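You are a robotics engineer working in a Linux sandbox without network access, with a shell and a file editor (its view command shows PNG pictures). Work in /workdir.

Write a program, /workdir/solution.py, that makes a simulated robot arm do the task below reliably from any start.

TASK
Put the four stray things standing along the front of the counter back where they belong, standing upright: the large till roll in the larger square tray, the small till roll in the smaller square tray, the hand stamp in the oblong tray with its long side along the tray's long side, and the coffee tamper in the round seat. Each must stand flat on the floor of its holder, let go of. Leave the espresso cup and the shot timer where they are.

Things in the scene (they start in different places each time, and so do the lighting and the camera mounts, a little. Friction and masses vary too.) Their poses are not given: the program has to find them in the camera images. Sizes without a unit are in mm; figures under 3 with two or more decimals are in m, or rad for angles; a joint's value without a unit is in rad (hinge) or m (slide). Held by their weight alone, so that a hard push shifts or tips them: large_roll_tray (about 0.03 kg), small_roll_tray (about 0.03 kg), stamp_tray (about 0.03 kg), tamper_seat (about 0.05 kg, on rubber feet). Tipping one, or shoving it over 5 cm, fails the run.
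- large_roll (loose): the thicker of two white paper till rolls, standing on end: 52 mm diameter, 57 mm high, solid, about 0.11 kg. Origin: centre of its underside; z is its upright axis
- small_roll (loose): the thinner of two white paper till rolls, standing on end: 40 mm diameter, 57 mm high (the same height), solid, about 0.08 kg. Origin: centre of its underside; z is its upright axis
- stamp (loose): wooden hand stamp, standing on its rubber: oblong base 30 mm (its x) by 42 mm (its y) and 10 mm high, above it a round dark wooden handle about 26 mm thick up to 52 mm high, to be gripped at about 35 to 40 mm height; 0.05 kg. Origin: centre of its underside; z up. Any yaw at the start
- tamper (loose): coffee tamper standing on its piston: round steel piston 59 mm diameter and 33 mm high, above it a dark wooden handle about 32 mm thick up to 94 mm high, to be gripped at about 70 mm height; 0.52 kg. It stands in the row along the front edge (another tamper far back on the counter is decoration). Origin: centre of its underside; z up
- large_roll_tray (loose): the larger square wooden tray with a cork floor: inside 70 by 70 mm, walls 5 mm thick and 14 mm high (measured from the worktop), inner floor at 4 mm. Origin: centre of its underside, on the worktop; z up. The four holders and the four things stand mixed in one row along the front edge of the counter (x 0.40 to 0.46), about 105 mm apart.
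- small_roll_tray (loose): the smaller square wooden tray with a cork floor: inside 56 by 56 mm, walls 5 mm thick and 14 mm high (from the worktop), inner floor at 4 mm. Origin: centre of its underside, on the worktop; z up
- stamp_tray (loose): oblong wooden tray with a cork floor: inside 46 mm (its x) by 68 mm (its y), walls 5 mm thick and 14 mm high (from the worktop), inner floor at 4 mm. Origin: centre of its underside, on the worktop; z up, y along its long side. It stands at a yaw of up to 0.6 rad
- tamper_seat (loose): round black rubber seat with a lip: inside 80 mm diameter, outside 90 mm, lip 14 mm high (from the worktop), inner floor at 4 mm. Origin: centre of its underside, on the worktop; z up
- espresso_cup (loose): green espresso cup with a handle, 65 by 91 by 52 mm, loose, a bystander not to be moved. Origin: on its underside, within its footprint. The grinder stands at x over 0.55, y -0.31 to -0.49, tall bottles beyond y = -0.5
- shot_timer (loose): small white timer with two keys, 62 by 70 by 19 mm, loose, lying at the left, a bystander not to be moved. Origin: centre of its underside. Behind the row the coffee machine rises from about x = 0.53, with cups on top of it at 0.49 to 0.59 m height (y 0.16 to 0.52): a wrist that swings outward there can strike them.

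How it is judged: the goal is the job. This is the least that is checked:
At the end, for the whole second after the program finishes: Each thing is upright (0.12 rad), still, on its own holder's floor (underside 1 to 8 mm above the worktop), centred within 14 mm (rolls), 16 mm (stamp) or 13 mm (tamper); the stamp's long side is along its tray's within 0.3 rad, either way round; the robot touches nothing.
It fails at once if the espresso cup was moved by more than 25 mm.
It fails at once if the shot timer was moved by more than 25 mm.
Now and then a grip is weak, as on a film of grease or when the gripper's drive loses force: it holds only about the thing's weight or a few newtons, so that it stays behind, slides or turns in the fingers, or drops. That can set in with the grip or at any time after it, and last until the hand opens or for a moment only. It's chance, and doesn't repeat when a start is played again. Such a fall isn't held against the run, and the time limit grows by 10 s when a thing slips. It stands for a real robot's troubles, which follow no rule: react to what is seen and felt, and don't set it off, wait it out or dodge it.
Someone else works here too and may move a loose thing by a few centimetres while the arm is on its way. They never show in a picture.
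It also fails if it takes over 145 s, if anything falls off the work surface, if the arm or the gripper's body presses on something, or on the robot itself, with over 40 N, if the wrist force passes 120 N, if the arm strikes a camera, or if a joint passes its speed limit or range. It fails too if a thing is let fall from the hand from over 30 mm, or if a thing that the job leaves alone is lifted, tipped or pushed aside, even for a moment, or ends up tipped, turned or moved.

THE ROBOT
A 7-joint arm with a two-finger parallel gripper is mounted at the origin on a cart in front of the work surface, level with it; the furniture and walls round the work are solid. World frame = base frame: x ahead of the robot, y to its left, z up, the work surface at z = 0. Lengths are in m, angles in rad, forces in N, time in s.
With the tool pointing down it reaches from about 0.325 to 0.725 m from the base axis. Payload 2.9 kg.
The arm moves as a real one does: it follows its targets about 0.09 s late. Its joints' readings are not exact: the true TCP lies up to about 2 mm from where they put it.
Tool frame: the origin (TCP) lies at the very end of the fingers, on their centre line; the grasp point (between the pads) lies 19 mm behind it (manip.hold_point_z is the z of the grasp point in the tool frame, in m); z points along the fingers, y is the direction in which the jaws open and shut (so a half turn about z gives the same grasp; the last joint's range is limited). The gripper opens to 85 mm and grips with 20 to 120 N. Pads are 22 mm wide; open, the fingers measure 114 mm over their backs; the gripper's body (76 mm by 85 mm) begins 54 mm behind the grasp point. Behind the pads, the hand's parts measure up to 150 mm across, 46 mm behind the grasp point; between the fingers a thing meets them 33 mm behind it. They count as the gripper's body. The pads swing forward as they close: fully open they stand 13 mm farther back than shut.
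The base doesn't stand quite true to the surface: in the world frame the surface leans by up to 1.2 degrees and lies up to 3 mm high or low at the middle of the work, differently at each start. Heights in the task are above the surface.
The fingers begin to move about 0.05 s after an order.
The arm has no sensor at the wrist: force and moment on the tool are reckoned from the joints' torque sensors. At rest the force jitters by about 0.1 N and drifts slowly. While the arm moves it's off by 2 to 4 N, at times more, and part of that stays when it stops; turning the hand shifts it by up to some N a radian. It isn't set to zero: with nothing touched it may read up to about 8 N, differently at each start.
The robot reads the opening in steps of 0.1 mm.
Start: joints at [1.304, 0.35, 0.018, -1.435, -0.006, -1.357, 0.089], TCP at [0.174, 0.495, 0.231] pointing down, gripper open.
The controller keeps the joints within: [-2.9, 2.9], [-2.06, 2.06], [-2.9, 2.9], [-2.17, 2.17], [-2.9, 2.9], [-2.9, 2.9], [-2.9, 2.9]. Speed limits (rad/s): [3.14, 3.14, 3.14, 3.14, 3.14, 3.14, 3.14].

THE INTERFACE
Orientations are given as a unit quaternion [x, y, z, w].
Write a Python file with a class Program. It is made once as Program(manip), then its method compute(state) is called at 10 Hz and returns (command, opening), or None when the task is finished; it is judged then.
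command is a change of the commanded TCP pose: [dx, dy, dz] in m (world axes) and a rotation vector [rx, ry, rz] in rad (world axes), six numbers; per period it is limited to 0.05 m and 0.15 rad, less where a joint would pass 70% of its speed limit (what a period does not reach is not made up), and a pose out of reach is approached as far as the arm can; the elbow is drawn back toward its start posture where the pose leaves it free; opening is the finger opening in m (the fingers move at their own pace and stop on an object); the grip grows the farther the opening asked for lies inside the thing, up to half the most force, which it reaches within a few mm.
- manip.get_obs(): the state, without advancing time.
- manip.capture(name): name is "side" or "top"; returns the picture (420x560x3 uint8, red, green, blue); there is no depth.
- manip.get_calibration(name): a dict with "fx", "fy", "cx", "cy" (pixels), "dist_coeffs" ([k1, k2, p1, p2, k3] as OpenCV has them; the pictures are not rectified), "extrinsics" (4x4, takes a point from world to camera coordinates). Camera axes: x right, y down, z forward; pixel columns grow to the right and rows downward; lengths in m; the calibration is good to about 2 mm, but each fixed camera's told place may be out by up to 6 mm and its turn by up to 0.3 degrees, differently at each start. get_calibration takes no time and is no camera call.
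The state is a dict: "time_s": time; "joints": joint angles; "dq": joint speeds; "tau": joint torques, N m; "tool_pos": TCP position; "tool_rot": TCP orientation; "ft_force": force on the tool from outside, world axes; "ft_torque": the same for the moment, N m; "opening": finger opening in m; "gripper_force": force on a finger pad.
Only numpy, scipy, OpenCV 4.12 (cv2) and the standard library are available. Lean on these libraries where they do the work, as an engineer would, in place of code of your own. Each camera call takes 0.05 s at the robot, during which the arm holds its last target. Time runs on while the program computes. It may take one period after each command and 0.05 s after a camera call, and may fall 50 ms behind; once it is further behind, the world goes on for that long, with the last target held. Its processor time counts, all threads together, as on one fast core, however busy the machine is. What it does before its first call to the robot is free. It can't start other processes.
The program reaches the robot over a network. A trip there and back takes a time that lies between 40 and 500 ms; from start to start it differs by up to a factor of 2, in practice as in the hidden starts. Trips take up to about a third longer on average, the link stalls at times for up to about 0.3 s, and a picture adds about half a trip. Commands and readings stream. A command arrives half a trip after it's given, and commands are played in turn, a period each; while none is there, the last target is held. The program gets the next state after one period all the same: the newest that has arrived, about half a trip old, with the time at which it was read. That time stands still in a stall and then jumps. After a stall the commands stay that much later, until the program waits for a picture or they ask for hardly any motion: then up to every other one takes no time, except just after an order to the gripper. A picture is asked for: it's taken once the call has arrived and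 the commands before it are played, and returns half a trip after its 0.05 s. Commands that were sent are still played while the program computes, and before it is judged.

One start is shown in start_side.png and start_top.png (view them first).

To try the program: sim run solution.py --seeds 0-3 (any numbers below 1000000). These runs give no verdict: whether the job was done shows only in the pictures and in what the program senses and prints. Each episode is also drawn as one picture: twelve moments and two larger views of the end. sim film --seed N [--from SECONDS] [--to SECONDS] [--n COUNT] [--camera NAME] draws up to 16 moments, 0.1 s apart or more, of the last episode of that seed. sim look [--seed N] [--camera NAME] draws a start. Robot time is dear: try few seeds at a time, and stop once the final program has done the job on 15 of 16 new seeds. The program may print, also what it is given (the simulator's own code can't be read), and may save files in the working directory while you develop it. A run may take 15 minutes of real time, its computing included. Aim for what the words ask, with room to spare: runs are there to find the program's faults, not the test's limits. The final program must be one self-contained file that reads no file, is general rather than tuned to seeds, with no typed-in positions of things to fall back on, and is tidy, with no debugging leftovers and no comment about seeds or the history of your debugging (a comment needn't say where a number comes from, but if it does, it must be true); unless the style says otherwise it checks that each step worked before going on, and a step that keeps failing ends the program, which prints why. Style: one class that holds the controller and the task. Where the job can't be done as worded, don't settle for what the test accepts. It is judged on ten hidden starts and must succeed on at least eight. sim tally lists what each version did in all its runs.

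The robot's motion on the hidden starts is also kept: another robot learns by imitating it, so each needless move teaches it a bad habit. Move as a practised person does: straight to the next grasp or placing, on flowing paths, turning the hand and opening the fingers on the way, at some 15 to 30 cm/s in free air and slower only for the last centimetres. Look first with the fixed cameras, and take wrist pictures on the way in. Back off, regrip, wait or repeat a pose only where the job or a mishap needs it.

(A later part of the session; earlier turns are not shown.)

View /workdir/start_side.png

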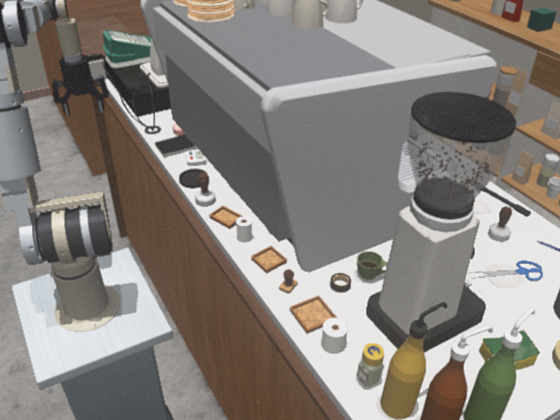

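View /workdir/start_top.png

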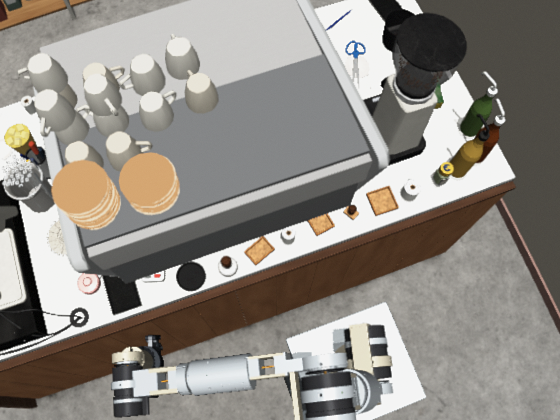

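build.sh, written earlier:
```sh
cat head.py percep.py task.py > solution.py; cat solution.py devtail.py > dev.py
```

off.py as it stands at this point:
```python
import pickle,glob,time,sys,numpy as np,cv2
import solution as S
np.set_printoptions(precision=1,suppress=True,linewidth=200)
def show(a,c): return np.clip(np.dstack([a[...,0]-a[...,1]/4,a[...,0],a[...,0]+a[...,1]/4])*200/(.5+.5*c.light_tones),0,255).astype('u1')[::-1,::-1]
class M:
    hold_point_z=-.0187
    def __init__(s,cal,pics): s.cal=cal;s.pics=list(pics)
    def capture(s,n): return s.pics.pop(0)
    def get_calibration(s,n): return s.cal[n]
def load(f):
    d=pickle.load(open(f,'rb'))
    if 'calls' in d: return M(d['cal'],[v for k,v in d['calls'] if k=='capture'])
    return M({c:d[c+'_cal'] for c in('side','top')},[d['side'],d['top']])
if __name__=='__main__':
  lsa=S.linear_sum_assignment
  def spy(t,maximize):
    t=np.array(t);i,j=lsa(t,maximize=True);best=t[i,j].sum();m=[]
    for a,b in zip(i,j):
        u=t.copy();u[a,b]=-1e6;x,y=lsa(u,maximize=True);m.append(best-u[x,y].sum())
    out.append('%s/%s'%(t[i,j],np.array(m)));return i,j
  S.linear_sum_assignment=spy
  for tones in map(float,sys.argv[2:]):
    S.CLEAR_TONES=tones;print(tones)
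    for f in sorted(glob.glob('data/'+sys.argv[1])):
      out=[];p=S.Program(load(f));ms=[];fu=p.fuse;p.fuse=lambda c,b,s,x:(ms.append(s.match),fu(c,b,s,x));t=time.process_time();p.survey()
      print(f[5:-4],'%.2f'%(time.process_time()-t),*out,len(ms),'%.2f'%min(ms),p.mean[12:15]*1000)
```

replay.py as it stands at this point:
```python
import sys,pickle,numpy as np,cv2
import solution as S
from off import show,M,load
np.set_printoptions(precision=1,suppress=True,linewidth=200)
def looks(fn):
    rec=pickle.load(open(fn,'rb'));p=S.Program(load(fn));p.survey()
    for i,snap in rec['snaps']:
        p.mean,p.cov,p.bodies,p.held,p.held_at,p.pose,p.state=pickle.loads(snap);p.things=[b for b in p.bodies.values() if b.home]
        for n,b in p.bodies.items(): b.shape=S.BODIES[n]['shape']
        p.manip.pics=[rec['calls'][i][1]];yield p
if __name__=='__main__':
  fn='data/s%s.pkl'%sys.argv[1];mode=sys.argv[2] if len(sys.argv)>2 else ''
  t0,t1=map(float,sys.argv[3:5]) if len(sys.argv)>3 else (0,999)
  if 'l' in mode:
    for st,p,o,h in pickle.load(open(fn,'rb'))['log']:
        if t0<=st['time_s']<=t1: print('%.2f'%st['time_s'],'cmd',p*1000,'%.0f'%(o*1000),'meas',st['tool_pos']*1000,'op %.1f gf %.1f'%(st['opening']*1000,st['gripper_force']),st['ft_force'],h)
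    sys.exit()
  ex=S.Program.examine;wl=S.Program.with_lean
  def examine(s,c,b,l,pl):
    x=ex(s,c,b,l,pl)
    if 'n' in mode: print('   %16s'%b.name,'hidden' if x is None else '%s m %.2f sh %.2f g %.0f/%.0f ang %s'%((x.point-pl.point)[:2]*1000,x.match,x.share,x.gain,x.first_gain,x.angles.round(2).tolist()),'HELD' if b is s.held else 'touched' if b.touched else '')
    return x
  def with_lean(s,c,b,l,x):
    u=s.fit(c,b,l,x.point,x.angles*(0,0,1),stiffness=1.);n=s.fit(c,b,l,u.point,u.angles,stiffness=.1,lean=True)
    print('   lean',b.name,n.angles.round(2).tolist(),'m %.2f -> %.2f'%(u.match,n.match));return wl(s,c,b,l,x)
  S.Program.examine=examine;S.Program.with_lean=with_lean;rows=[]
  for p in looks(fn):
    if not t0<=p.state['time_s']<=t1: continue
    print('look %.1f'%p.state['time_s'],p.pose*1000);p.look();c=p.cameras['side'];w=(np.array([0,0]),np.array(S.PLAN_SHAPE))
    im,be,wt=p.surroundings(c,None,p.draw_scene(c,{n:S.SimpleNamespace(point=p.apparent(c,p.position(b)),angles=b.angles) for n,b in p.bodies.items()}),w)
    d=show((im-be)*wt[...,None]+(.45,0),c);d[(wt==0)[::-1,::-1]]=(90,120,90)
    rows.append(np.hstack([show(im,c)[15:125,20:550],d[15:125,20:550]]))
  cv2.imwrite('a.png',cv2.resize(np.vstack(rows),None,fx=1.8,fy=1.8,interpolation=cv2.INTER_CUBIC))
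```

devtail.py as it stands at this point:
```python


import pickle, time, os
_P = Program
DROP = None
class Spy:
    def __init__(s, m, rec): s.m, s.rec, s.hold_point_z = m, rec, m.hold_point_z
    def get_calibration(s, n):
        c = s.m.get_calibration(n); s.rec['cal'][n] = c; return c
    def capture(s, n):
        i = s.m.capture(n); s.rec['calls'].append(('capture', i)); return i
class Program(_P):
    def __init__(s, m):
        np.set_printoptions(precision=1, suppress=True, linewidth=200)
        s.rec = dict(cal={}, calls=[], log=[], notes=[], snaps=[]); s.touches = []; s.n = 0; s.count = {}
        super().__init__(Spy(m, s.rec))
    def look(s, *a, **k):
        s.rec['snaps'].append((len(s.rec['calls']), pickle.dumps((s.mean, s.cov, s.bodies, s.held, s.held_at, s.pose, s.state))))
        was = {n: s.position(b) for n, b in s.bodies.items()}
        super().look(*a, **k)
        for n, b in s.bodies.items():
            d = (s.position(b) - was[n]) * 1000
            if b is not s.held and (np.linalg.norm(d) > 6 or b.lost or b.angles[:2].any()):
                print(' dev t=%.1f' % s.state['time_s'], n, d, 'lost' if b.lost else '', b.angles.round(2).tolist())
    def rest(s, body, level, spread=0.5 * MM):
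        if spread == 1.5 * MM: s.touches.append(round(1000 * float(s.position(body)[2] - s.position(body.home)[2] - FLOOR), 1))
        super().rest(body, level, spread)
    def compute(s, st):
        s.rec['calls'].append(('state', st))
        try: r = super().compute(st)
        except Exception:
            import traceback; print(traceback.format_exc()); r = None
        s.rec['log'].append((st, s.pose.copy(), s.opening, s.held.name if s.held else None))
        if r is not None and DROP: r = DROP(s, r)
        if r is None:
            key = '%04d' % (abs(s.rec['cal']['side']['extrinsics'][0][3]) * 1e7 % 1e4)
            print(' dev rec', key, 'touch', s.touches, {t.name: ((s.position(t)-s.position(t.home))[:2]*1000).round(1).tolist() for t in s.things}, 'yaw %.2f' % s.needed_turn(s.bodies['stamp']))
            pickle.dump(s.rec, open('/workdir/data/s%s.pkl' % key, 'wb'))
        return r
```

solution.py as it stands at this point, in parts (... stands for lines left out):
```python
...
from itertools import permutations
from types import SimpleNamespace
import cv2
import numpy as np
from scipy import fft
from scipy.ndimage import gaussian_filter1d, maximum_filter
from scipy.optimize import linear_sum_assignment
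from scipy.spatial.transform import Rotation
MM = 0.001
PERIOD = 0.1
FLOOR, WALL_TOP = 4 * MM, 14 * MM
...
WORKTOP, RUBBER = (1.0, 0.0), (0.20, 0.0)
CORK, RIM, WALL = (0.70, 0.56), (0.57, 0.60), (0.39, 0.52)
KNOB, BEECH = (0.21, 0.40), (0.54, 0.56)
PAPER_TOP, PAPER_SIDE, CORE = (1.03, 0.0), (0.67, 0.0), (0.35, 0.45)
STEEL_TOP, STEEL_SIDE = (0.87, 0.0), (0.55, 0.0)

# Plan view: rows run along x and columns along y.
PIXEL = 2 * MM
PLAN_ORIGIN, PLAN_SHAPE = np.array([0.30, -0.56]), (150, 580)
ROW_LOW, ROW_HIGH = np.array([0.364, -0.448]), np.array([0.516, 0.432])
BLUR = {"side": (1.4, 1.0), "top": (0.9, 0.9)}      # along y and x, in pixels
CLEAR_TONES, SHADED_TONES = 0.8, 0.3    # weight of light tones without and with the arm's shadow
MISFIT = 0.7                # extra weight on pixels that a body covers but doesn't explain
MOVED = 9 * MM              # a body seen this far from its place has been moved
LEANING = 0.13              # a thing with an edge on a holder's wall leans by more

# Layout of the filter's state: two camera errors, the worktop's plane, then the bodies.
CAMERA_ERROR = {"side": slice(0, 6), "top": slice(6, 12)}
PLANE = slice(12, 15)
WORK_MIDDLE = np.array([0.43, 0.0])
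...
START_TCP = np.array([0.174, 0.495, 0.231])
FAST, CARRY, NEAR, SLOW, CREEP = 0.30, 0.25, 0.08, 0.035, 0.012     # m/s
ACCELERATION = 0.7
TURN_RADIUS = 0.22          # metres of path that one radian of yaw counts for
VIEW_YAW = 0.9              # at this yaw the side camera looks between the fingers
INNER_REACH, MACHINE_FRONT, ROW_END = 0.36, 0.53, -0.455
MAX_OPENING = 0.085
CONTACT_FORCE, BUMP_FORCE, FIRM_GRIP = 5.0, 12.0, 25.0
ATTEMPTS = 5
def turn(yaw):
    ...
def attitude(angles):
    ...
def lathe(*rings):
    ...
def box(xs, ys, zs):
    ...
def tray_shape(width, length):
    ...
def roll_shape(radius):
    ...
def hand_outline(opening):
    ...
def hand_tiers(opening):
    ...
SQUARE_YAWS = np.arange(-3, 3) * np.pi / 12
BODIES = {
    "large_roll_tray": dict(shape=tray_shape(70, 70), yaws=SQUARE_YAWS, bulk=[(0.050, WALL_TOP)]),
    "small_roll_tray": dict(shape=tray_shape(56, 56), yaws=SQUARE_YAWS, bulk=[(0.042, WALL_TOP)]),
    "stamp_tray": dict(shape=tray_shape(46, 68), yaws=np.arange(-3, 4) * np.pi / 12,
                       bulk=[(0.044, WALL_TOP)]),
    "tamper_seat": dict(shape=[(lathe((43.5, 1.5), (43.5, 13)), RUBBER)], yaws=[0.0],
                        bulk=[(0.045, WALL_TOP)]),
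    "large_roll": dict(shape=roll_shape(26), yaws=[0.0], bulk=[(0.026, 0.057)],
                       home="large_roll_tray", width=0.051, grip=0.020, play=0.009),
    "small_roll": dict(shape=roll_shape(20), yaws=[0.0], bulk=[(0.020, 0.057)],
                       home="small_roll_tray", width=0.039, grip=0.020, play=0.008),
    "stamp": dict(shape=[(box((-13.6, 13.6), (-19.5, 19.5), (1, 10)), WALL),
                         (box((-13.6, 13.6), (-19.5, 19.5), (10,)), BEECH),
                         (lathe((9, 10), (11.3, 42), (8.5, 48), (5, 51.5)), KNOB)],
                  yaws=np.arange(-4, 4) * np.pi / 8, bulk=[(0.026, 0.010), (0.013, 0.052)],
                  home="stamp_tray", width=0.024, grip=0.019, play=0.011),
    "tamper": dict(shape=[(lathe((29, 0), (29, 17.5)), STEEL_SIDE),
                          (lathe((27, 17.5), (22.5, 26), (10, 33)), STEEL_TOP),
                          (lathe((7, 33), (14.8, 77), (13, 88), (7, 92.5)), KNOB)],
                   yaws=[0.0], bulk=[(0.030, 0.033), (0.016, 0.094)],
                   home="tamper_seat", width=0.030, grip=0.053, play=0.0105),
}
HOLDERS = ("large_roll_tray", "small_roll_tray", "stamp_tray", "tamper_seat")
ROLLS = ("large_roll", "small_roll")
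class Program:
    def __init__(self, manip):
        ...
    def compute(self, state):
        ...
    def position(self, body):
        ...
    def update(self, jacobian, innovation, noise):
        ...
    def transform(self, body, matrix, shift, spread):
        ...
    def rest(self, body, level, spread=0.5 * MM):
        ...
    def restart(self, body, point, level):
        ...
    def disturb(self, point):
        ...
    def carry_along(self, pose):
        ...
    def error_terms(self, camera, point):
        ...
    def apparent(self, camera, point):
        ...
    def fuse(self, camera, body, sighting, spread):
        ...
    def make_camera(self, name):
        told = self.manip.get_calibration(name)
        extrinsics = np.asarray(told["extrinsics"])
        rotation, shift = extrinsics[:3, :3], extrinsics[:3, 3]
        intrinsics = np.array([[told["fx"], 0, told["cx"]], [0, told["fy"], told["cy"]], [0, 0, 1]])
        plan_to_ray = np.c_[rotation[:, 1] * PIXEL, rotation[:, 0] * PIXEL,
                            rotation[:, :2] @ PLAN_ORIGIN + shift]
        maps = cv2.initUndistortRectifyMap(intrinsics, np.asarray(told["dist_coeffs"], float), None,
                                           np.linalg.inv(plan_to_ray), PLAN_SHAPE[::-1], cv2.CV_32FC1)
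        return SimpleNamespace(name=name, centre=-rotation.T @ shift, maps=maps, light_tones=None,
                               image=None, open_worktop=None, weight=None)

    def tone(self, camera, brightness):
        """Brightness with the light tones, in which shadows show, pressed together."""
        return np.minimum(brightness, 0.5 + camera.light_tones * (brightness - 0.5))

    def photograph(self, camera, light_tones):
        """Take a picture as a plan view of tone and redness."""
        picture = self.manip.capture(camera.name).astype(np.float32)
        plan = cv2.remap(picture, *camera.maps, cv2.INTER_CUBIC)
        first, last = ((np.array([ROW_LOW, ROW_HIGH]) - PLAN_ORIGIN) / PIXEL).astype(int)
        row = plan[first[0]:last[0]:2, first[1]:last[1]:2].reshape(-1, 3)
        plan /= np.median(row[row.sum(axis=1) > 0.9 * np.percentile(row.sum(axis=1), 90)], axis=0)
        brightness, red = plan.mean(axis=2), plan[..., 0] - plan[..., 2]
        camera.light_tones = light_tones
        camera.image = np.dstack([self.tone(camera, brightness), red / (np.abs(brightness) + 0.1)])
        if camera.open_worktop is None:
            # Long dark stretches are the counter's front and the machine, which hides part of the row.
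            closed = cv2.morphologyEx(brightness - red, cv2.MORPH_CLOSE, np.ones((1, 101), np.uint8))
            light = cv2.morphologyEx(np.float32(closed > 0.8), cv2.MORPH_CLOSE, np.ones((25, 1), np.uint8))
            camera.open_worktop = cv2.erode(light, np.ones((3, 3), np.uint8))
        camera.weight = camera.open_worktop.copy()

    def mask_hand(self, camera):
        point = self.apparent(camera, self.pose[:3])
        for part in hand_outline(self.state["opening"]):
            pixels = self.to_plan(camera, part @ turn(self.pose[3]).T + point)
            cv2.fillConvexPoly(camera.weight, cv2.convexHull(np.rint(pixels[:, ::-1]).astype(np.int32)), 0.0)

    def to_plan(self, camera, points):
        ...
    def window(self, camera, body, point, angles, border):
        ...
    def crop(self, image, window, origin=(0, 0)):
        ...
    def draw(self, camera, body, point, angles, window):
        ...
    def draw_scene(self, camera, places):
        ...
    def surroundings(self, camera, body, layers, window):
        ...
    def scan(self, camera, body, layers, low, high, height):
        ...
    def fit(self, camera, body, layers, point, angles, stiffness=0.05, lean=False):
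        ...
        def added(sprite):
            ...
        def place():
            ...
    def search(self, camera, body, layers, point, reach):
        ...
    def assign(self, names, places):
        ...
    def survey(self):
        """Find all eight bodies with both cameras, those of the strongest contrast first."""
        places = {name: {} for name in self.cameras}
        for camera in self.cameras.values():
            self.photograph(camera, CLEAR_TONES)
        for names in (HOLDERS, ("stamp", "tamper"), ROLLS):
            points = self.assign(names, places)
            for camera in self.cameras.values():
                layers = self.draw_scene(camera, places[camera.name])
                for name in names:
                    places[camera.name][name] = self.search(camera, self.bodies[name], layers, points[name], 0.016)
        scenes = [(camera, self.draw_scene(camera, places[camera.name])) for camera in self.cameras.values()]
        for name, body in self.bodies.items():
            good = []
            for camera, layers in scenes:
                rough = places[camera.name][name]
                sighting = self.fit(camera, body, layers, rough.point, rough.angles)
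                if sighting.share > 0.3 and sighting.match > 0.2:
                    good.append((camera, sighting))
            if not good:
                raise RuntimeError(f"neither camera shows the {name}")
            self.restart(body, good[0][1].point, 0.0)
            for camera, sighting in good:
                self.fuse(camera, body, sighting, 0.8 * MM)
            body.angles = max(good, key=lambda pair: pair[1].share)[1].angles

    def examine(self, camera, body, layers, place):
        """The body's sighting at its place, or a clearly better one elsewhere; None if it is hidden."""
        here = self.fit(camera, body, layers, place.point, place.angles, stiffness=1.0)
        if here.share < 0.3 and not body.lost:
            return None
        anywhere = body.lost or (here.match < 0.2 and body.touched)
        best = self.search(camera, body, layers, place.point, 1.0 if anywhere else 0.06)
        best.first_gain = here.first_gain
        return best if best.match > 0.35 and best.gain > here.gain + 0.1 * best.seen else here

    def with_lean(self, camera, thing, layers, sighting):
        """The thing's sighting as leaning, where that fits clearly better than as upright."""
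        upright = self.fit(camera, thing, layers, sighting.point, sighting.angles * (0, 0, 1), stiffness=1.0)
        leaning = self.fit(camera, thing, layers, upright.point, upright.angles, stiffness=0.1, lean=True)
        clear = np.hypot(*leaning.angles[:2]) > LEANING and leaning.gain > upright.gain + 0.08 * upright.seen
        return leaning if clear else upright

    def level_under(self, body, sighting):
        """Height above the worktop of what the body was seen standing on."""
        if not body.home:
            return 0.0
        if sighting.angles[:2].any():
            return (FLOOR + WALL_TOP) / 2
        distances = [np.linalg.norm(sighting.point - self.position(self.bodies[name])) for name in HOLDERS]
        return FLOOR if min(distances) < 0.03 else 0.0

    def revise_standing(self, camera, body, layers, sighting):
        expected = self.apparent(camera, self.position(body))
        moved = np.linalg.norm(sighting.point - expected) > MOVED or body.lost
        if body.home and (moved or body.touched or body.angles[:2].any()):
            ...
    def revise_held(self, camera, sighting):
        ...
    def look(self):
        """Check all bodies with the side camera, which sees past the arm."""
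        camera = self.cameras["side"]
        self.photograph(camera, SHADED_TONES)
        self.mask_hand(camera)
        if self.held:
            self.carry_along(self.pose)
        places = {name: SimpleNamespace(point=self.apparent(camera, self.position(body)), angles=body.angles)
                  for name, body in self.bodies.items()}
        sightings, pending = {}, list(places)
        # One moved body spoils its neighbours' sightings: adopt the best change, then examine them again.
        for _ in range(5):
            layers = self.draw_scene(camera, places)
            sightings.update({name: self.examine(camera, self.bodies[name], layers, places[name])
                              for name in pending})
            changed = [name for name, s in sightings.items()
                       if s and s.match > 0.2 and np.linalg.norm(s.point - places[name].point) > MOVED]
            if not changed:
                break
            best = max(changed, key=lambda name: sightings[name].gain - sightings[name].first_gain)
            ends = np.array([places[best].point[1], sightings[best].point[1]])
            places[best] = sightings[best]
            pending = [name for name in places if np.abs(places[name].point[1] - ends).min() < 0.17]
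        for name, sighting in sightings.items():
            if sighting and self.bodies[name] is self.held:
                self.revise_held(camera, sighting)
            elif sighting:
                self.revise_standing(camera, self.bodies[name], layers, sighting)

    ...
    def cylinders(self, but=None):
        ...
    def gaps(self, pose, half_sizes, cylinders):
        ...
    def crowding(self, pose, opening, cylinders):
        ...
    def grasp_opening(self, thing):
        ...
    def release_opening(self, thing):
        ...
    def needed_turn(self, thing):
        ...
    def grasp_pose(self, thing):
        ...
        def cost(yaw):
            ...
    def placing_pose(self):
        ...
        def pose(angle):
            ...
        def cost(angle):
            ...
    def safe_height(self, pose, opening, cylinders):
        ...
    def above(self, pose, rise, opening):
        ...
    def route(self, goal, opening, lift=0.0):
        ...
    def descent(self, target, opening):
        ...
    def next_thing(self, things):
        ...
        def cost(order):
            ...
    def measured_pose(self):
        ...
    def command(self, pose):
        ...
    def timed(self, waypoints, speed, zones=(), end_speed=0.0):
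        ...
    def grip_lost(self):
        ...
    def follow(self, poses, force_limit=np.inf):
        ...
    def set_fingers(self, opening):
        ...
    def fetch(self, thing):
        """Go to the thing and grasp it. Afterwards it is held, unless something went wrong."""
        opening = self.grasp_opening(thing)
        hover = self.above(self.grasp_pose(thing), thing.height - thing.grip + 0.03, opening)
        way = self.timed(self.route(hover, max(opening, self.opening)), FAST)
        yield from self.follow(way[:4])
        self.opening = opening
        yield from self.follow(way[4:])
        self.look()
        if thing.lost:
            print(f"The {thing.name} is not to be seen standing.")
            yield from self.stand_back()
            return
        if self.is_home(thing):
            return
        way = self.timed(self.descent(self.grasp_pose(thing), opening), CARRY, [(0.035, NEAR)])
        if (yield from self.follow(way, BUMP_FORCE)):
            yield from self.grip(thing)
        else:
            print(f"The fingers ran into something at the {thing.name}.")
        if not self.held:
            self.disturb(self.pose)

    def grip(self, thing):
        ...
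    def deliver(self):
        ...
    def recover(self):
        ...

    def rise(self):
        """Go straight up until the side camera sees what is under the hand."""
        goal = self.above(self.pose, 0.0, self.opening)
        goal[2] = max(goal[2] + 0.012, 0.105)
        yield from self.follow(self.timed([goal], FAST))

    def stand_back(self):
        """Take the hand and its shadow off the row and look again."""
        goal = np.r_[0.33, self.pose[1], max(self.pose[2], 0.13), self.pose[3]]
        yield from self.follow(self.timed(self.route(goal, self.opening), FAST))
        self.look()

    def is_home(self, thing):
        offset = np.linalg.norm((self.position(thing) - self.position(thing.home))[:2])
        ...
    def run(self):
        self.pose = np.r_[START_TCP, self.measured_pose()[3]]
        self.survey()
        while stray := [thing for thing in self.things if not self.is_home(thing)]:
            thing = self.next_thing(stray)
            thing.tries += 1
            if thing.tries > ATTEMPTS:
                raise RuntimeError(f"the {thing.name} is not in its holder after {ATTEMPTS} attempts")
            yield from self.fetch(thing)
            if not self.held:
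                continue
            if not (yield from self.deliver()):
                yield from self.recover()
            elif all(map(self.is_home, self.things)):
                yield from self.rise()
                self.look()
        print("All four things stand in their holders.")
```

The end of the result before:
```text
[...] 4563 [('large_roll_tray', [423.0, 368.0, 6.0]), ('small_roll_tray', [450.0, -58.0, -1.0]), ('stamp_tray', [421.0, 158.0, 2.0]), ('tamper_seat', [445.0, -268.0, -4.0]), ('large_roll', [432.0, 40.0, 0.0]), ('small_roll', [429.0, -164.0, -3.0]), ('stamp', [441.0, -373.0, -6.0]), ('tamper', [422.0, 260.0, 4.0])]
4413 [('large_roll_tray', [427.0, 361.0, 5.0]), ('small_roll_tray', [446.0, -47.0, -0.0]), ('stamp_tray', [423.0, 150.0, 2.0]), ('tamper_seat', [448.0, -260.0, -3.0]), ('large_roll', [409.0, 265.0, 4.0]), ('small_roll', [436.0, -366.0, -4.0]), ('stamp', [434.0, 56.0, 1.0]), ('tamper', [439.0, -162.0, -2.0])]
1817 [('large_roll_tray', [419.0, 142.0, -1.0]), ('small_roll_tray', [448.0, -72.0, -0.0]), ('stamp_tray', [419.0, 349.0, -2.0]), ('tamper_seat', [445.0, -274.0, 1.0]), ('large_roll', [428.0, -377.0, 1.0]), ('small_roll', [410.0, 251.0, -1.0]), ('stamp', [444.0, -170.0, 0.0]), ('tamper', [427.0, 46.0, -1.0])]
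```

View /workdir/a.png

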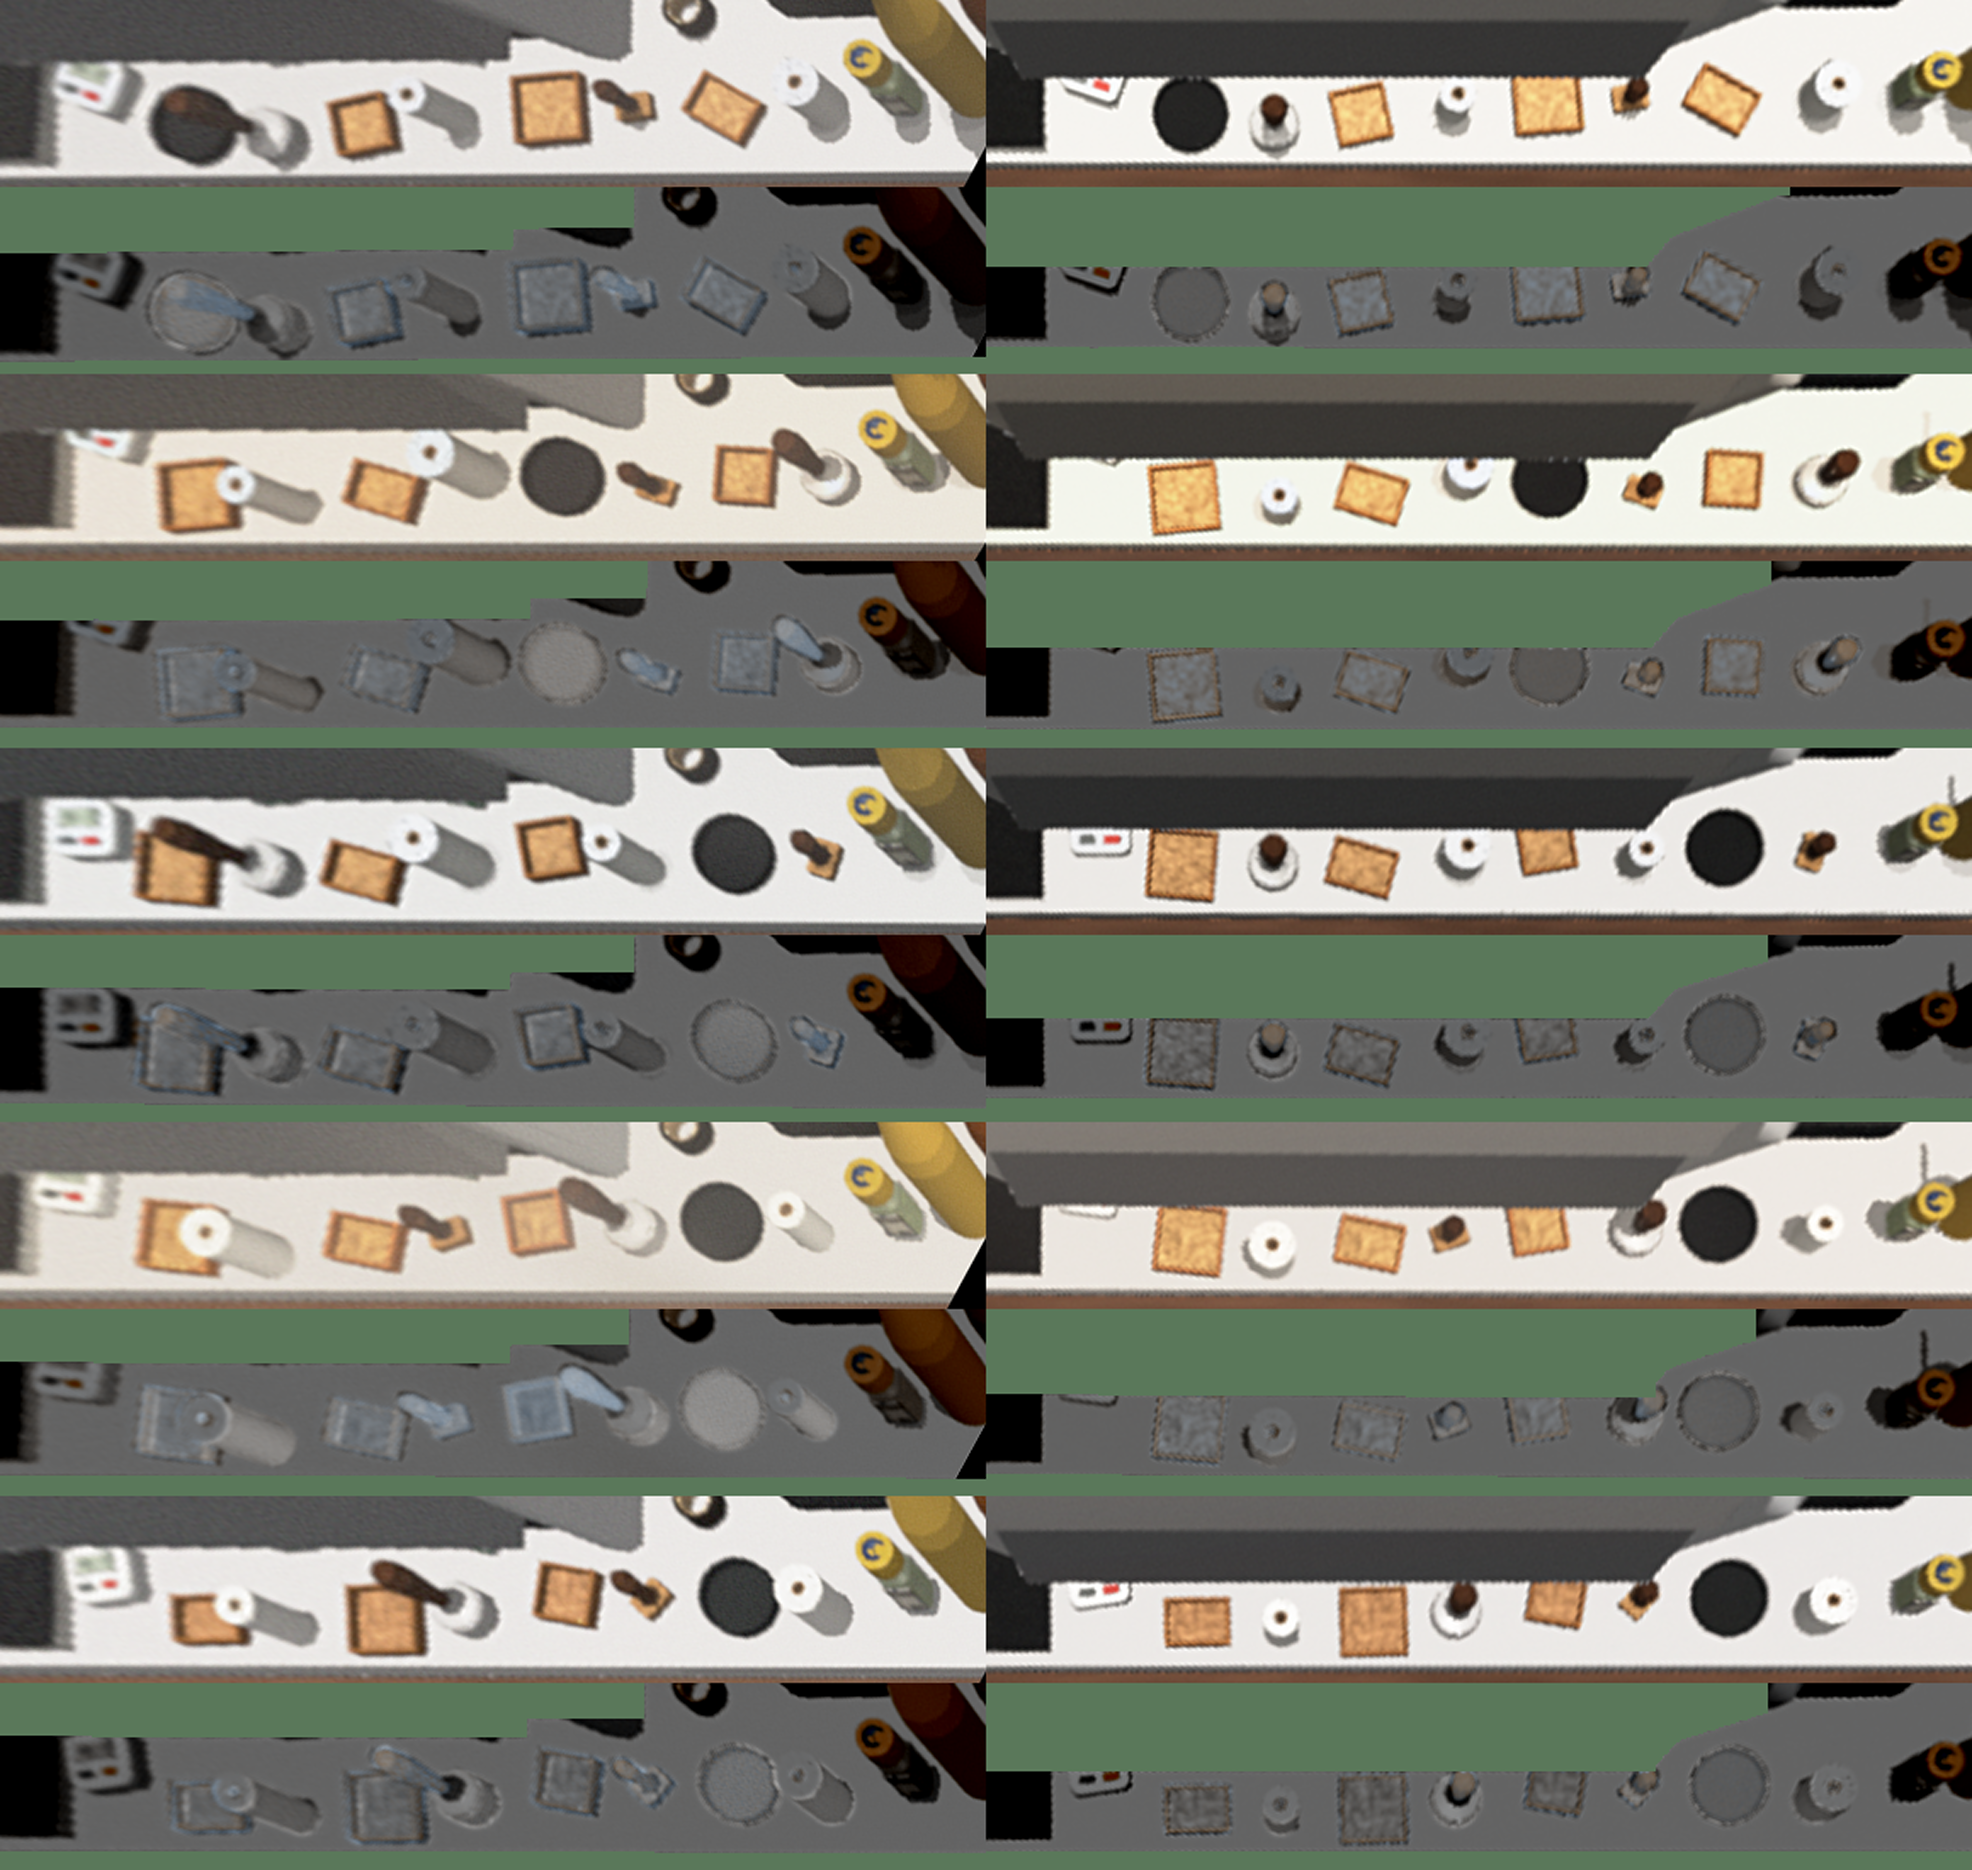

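```bash
cd /workdir; python3 - <<'E'
s=open('solution.py').read()
def rep(a,b):
    global s
    assert s.count(a)==1,a
    s=s.replace(a,b)
rep("CLEAR_TONES, SHADED_TONES = 0.8, 0.3    # weight of light tones without and with the arm's shadow","SHADED_TONES = 0.3          # weight of light tones once the arm casts its shadow on the row")
rep("np.array([0.516, 0.432])","np.array([0.500, 0.432])")
rep("""light_tones=None,
                               image=None, open_worktop=None, weight=None)""","""light_tones=1.0,
                               gamma=None, image=None, open_worktop=None, weight=None)""")
a=s.index("    def photograph");b=s.index("    def mask_hand")
s=s[:a]+'''    def photograph(self, camera):
        """Take a picture as a plan view of tone and redness; the first one sets contrast and mask."""
        picture = self.manip.capture(camera.name).astype(np.float32)
        plan = np.maximum(cv2.remap(picture, *camera.maps, cv2.INTER_CUBIC), 1)
        first, last = ((np.array([ROW_LOW, ROW_HIGH]) - PLAN_ORIGIN) / PIXEL).astype(int)
        row = np.s_[first[0]:last[0]:2, first[1]:last[1]:2]
        sums = plan[row].sum(axis=2)
        plan /= np.median(plan[row][sums > 0.9 * np.percentile(sums, 90)], axis=0)
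        if camera.gamma is None:
            # Long dark stretches are the counter's front and the machine, which hides part of the row.
            closed = cv2.morphologyEx(plan[..., 2], cv2.MORPH_CLOSE, np.ones((1, 101), np.uint8))
            light = cv2.morphologyEx(np.float32(closed > 0.85), cv2.MORPH_CLOSE, np.ones((25, 1), np.uint8))
            camera.open_worktop = cv2.erode(light, np.ones((3, 3), np.uint8))
            # The darkest patch in the row is the rubber seat.
            darkest = np.percentile(plan[row].mean(axis=2)[camera.open_worktop[row] > 0], 2)
            camera.gamma = float(np.clip(np.log(RUBBER[0]) / np.log(darkest), 0.6, 2.2))
        plan **= camera.gamma
        brightness = plan.mean(axis=2)
        camera.image = np.dstack([self.tone(camera, brightness), (plan[..., 0] - plan[..., 2]) / (brightness + 0.1)])
        camera.weight = camera.open_worktop.copy()

'''+s[b:]
rep("self.photograph(camera, CLEAR_TONES)","self.photograph(camera)")
rep("self.photograph(camera, SHADED_TONES)","self.photograph(camera)")
rep('''            body.angles = max(good, key=lambda pair: pair[1].share)[1].angles
''','''            body.angles = max(good, key=lambda pair: pair[1].share)[1].angles
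        self.learn_scene(self.cameras["side"])

    def believed_places(self, camera):
        return {name: SimpleNamespace(point=self.apparent(camera, self.position(body)), angles=body.angles)
                for name, body in self.bodies.items()}

    def learn_scene(self, camera):
        """For later pictures: take the bodies' looks in this light, and mask the counter's other clutter."""
        places = self.believed_places(camera)
        layers = self.draw_scene(camera, places)
        for name, place in places.items():
            body = self.bodies[name]
            window = self.window(camera, body, place.point, place.angles, 3)
            image, behind, weight = self.surroundings(camera, body, layers, window)
            looks = list({look: None for _, look in body.shape})
            marked = (SimpleNamespace(shape=[(part, (0.0, float(own == look))) for part, own in body.shape])
                      for look in looks)
            shares = np.dstack([self.draw(camera, one, place.point, place.angles, window)[..., 1] for one in marked])
            own_light = image - (1 - shares.sum(axis=2, keepdims=True)) * behind
            terms = (shares * weight[..., None]).reshape(-1, len(looks))
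            prior = 5 * np.eye(len(looks))
            learnt = np.linalg.solve(terms.T @ shares.reshape(terms.shape) + prior,
                                     terms.T @ own_light.reshape(-1, 2) + prior @ looks)
            body.shape = [(part, tuple(learnt[looks.index(look)])) for part, look in body.shape]
        whole = np.zeros(2, int), np.array(PLAN_SHAPE)
        cover = sum(self.crop(sprite[..., 2].copy(), whole, corner) for _, corner, sprite in layers)
        clutter = (camera.image[..., 0] < 0.45) | (np.abs(camera.image[..., 1]) > 0.2)
        clutter &= cv2.dilate(cover, np.ones((7, 7), np.uint8)) < 0.1
        camera.open_worktop *= 1 - cv2.dilate(np.float32(clutter), np.ones((3, 3), np.uint8))
        camera.light_tones = SHADED_TONES
''')
rep('''        places = {name: SimpleNamespace(point=self.apparent(camera, self.position(body)), angles=body.angles)
                  for name, body in self.bodies.items()}
        sightings, pending''','''        places = self.believed_places(camera)
        sightings, pending''')
rep('''            print(f"The {thing.name} is not to be seen standing.")
            yield from self.stand_back()
            return
''','''            yield from self.stand_back(thing)
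            return
''')
rep('''    def stand_back(self):
        """Take the hand and its shadow off the row and look again."""''','''    def stand_back(self, thing):
        """Take the hand and its shadow off the row and look for a lost thing once more."""''')
rep('''self.route(goal, self.opening), FAST))
        self.look()
''','''self.route(goal, self.opening), FAST))
        self.look()
        if thing.lost:
            raise RuntimeError(f"the {thing.name} is not to be seen standing in the row")
''')
rep("            thing = self.next_thing(stray)\n","""            thing = self.next_thing([thing for thing in stray if not thing.lost] or stray)
            if thing.lost:
                yield from self.stand_back(thing)
                continue
""")
rep('''        if thing.lost:
            yield from self.stand_back(thing)
            return
        if self.is_home(thing):
''','''        if thing.lost or self.is_home(thing):
''')
open('solution.py','w').write(s)
r=open('replay.py').read().replace("p.survey()\n","p.survey();sh={n:b.shape for n,b in p.bodies.items()}\n").replace("S.BODIES[n]['shape']","sh[n]")
open('replay.py','w').write(r)
d=open('devtail.py').read().replace("        for n, b in s.bodies.items():\n            d =","        s.dump()\n        for n, b in s.bodies.items():\n            d =").replace("    def rest(","""    def dump(s):
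        s.key = '%04d' % (abs(s.rec['cal']['side']['extrinsics'][0][3]) * 1e7 % 1e4)
        pickle.dump(s.rec, open('/workdir/data/s%s.pkl' % s.key, 'wb'))
    def rest(""")
open('devtail.py','w').write(d)
E
sh build.sh; sed -i "s/p.mean\[12:15\]\*1000)/p.mean[12:15]*1000,[round(c.gamma,2) for c in p.cameras.values()])/" off.py; export OMP_NUM_THREADS=1; python3 off.py '[ps]*' 1
cat > stats.py <<'E'
from replay import *
import glob,collections
ex=S.Program.examine;wl=S.Program.with_lean;R=collections.defaultdict(list);L=collections.defaultdict(list)
def examine(s,c,b,l,pl):
    x=ex(s,c,b,l,pl)
    if x is not None:
        d=np.linalg.norm(x.point-pl.point)*1000
        R[b.name+('*' if b is s.held else '')].append((x.match,d))
        if x.match<.45 or d>6: print('  ',fn[6:10],'%.1f'%s.state['time_s'],b.name,'HELD' if b is s.held else '',(x.point-pl.point)[:2]*1000,'m %.2f sh %.2f'%(x.match,x.share))
    return x
def with_lean(s,c,b,l,x):
    u=s.fit(c,b,l,x.point,x.angles*(0,0,1),stiffness=1.);n=s.fit(c,b,l,u.point,u.angles,stiffness=.1,lean=True)
    L[b.name].append('%.2f/%.2f'%(np.hypot(*n.angles[:2]),n.match-u.match));return wl(s,c,b,l,x)
S.Program.examine=examine;S.Program.with_lean=with_lean
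for fn in sorted(glob.glob('data/s*.pkl')):
    if fn[6:10] in sys.argv: continue
    for i,p in enumerate(looks(fn)):
        if fn[6:10]=='4413' and i>1: break
        for b in p.bodies.values(): b.lost=False
        p.look()
for k,v in R.items(): v=np.array(v);print(k,len(v),np.percentile(v[:,0],[0,5,50,100])*100,np.percentile(v[:,1],[50,95]))
for k,v in L.items(): print(k,*v)
E
python3 stats.py
```

```text
1.0
p0_857 0.29 [264.5 272.8 241.7 432.2]/[132.6 132.6 133.1 540.9] [121.9 152.9]/[ 90.3 150.5] [37.6 64.6]/[23.2 23.2] 16 0.96 [-0.1  1.4 10.7] [0.98, 0.84]
p1_560 0.30 [300.8 234.6 169.7 526.3]/[168.4  91.2  91.2 497.9] [118.6 111.8]/[119.5 119.3] [41.7 22.1]/[25.5 25.5] 16 0.80 [ 0.2  2.  14.4] [0.9, 0.75]
p2_814 0.28 [393.6 229.3 165.5 482.2]/[201.9 118.7  75.9 568.3] [118.5 124.5]/[ 84.2 132.7] [43.6 67.9]/[34.7 34.7] 16 0.92 [-0.4  1.1 -3.5] [0.99, 0.83]
p3_435 0.28 [331.7 222.  254.7 413.8]/[194.3 116.7 116.7 633.4] [109.3 122.6]/[142.6 134.7] [18.3 40.3]/[30.4 30.4] 16 0.52 [-0.6 -1.8  2.3] [1.01, 0.8]
p4_56 0.28 [277.6 253.  280.4 430.9]/[111.8 146.  111.8 427.5] [114.4 127.7]/[ 49.1 112.4] [46.4 79.4]/[30.9 30.9] 16 0.79 [ 0.  -0.9  0.8] [1.21, 0.78]
p5_439 0.28 [421.9 279.5 265.5 496.8]/[200.2 105.7 105.7 642.8] [118.6 103. ]/[119.3 115.7] [36.6 31.6]/[21.9 21.9] 16 0.91 [0.5 1.2 1.3] [0.9, 1.11]
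p6_495 0.28 [256.3 183.4 149.  496.5]/[170.9 126.8 126.8 659.5] [111.9  96.6]/[146.  106.2] [47.4 38.7]/[27.1 27.1] 16 0.55 [ 0.   1.3 20. ] [0.83, 0.76]
p7_765 0.28 [343.1 197.1 224.6 483.9]/[236.5 136.3 136.3 593.6] [104.4 128.1]/[ 81.3 133.4] [56.5 42.5]/[32.8 32.8] 16 0.70 [-0.1  0.8 15.7] [0.95, 0.72]
s1817 0.28 [393.6 229.3 165.5 482.2]/[201.9 118.7  75.9 568.3] [118.5 124.5]/[ 84.2 132.7] [43.6 67.9]/[34.7 34.7] 16 0.92 [-0.4  1.1 -3.5] [0.99, 0.83]
s4413 0.28 [180.6 243.1 309.8 520.7]/[ 86.9  86.9 113.2 609.9] [131.6 108. ]/[ 87.6 119.5] [80.2 17.4]/[38.5 21.3] 16 0.47 [ 0.3 -0.6 12.4] [1.64, 0.88]
s4563 0.30 [343.1 197.1 224.6 483.9]/[236.5 136.3 136.3 593.6] [104.4 128.1]/[ 81.3 133.4] [56.5 42.5]/[32.8 32.8] 16 0.70 [-0.1  0.8 15.7] [0.95, 0.72]
s5458 0.29 [292.9 232.2 217.9 491.2]/[227.1 141.4 141.4 511.9] [105.7  78.6]/[117.  82.] [47.4 40.7]/[27. 27.] 16 0.65 [ 0.2  0.2 -3.1] [1.13, 0.82]
s8754 0.29 [330.  278.  282.2 475.9]/[205.3 156.4 156.4 600.3] [125.7 135.9]/[135.9 136.7] [52.4 67. ]/[43.1 43.1] 16 0.78 [-0.4 -0.3 -2.9] [1.37, 0.81]
   1817 6.7 large_roll  [-12.6  22. ] m 1.08 sh 1.00
   1817 6.7 tamper HELD [-0.3  6.3] m 0.86 sh 0.47
   1817 6.7 tamper HELD [-0.3  6.3] m 0.86 sh 0.47
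   1817 25.6 large_roll  [ 0.4 -1.4] m 0.31 sh 1.00
   1817 30.2 large_roll HELD [-3.2 -6.3] m 1.00 sh 0.86
   5458 6.5 large_roll  [-18.2 -10.4] m 0.87 sh 1.00
   5458 13.3 small_roll  [-4.1 -4.6] m 1.03 sh 0.35
   8754 2.2 small_roll  [-0.5 -3.1] m 0.32 sh 1.00
   8754 7.1 large_roll  [ 8.8 12. ] m 0.91 sh 0.96
   8754 24.6 large_roll  [24.8 38. ] m 0.99 sh 0.50
large_roll_tray 45 [ 66.2  74.1  94.  109. ] [0.4 1.2]
small_roll_tray 45 [ 61.4  81.2  94.6 108.7] [0.3 1.1]
stamp_tray 46 [ 55.7  79.1  95.6 108.9] [0.6 1.5]
tamper_seat 40 [ 53.1  89.2  94.9 126.1] [0.3 0.9]
large_roll 45 [ 31.1  84.5  99.5 109.3] [ 0.8 19.8]
small_roll 41 [ 32.   77.5 100.5 108.8] [0.5 2.7]
stamp 39 [ 78.2  86.2  95.8 114.8] [0.4 3.4]
tamper 40 [ 63.5  64.2  89.4 105.5] [1.1 2.3]
tamper* 4 [70.3 71.3 81.4 85.6] [6.1 6.3]
small_roll* 4 [101.5 102.1 106.3 112. ] [2.4 2.9]
large_roll* 4 [ 95.6  95.8  98.8 105.4] [4.4 6.9]
stamp* 1 [83. 83. 83. 83.] [1. 1.]
large_roll 0.09/-0.02 0.34/0.02 0.31/0.02 0.11/-0.00 0.05/-0.00 0.07/0.00 0.29/0.13 0.34/0.06
tamper 0.05/0.02 0.00/0.00 0.01/-0.00
stamp 0.09/0.04 0.00/-0.00 0.06/0.02 0.11/-0.04
small_roll 0.06/0.03 0.03/-0.01 0.06/-0.01 0.04/-0.02
```

```bash
cd /workdir; python3 replay.py 8754 n 24 26; cp a.png b.png;  python3 replay.py 8754 n 2 3 >/dev/null; cp a.png c.png; python3 replay.py 1817 n 25 40 | grep -e look -e large_roll\ ; python3 -c "
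import cv2,numpy as np
cv2.imwrite('a.png',np.vstack([cv2.imread(f) for f in('b.png','c.png','a.png')]))"; for k in 5458 8754 4563; do python3 replay.py $k | grep -e lean.large -e look; cp a.png $k.png;done;  python3 replay.py 1817 n 25 40 >/dev/null;python3 -c "
import cv2,numpy as np
cv2.imwrite('a.png',np.vstack([cv2.imread(f) for f in('b.png','c.png','a.png')]))"
```

View /workdir/a.png

```text
look 24.6 [455.5  46.8  86.7 600. ]
    large_roll_tray [ 0.  -0.2] m 1.02 sh 1.00 g 938/937 ang [0.0, 0.0, 0.08] 
    small_roll_tray [0.2 0. ] m 0.91 sh 0.46 g 229/228 ang [0.0, 0.0, -0.08] 
         stamp_tray [-0.1 -0.5] m 0.99 sh 0.53 g 311/311 ang [0.0, 0.0, -0.3] 
        tamper_seat [0.4 0.5] m 1.04 sh 0.33 g 131/131 ang [0.0, 0.0, 0.0] 
         large_roll [24.8 38. ] m 0.99 sh 0.50 g 20/9 ang [0.0, 0.0, 0.0] 
         small_roll [ 0.6 -0. ] m 1.02 sh 1.00 g 210/209 ang [0.0, 0.0, 0.0] 
              stamp [-0.1 -2.2] m 1.13 sh 0.89 g 77/73 ang [0.0, 0.0, -0.3] touched
             tamper [-0.5  0.1] m 0.95 sh 0.95 g 220/220 ang [0.0, 0.0, 0.0] 
         stamp_tray [-0.1 -0.5] m 0.99 sh 0.53 g 311/311 ang [0.0, 0.0, -0.3] 
        tamper_seat [0.4 0.5] m 1.04 sh 0.33 g 131/131 ang [0.0, 0.0, 0.0] 
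         large_roll [-0.1 -0.1] m 0.99 sh 0.50 g 20/20 ang [0.0, 0.0, 0.0] 
              stamp [-0.1 -2.2] m 1.13 sh 0.89 g 77/73 ang [0.0, 0.0, -0.3] touched
             tamper [-0.7  0.2] m 0.95 sh 0.96 g 222/222 ang [0.0, 0.0, 0.0] 
   lean large_roll [0.29, 0.05, 0.0] m 0.99 -> 1.12
   lean stamp [-0.03, 0.1, -0.32] m 1.14 -> 1.11
look 25.6 [ 418.  -350.3   85.3  603.9]
         large_roll [ 0.4 -1.4] m 0.31 sh 1.00 g 14/13 ang [0.0, 0.0, 0.0] 
look 30.2 [421.5 147.3  63.8 607.8]
         large_roll [-3.2 -6.3] m 1.00 sh 0.86 g 95/77 ang [0.0, 0.0, 0.0] HELD
look 32.9 [422.2 148.4 105.  607.8]
         large_roll [ 0.4 -0. ] m 1.00 sh 1.00 g 254/254 ang [0.0, 0.0, 0.0] touched
   lean large_roll [0.15, 0.3, 0.0] m 1.00 -> 1.01
look 3.4 [ 445.7 -154.6   82.7 1238.5]
look 6.5 [ 442.8 -260.8   63.   564.5]
   lean large_roll [0.11, -0.0, 0.0] m 0.89 -> 0.89
look 9.7 [ 427.9 -388.7   88.6  900. ]
look 13.3 [442.7 -57.4  65.1 894.4]
look 16.6 [436.2  50.3  86.8 894.4]
   lean large_roll [0.04, -0.03, 0.0] m 1.03 -> 1.02
look 19.6 [427.6 158.2  63.7 889.4]
look 22.6 [414.2 260.5 122.7 889.4]
look 23.5 [330.  260.5 130.  889.4]
look 24.4 [414.5 260.3 122.7 889.4]
look 25.3 [330.  260.3 130.  889.4]
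look 26.1 [414.5 260.3 122.7 889.4]
look 27.1 [330.  260.3 130.  889.4]
look 28.1 [414.5 260.3 122.7 889.4]
look 29.0 [330.  260.3 130.  889.4]
look 29.9 [414.5 260.4 122.7 889.4]
look 30.7 [330.  260.4 130.  889.4]
look 2.2 [ 412.2  251.7   86.1 1200. ]
look 7.1 [ 445.2 -279.6   64.6 1191.9]
   lean large_roll [0.01, 0.07, 0.0] m 0.91 -> 0.92
look 10.3 [ 441.9 -381.8  124.6 1191.9]
look 14.2 [ 443.8  -65.8   97.1 1186.7]
look 17.4 [ 429.7 -175.5   82.4 1186.7]
look 21.4 [ 426.5  142.9   63.  1192. ]
look 24.6 [455.5  46.8  86.7 600. ]
   lean large_roll [0.29, 0.05, 0.0] m 0.99 -> 1.12
look 28.2 [422.5 363.5  63.3 594.2]
look 31.1 [422.1 364.1 105.  594.2]
   lean large_roll [0.09, 0.32, -0.0] m 0.95 -> 1.01
look 2.3 [ 421.6  260.5  127.8 1200. ]
look 7.0 [ 445.4 -268.    92.9 1200.2]
look 10.0 [ 443.2 -373.5   76.1 1367.2]
look 15.2 [ 422.9  157.3   65.5 -165.2]
look 19.1 [ 431.4 -163.5   83.8  600. ]
look 22.0 [452.2 -59.5  63.3 601.5]
look 25.0 [434.9  38.8  87.1 700. ]
look 28.8 [426.2 366.9  70.  800.9]
look 31.4 [426.2 367.2 105.  800.9]
   lean large_roll [0.15, 0.27, 0.0] m 0.98 -> 1.00
```

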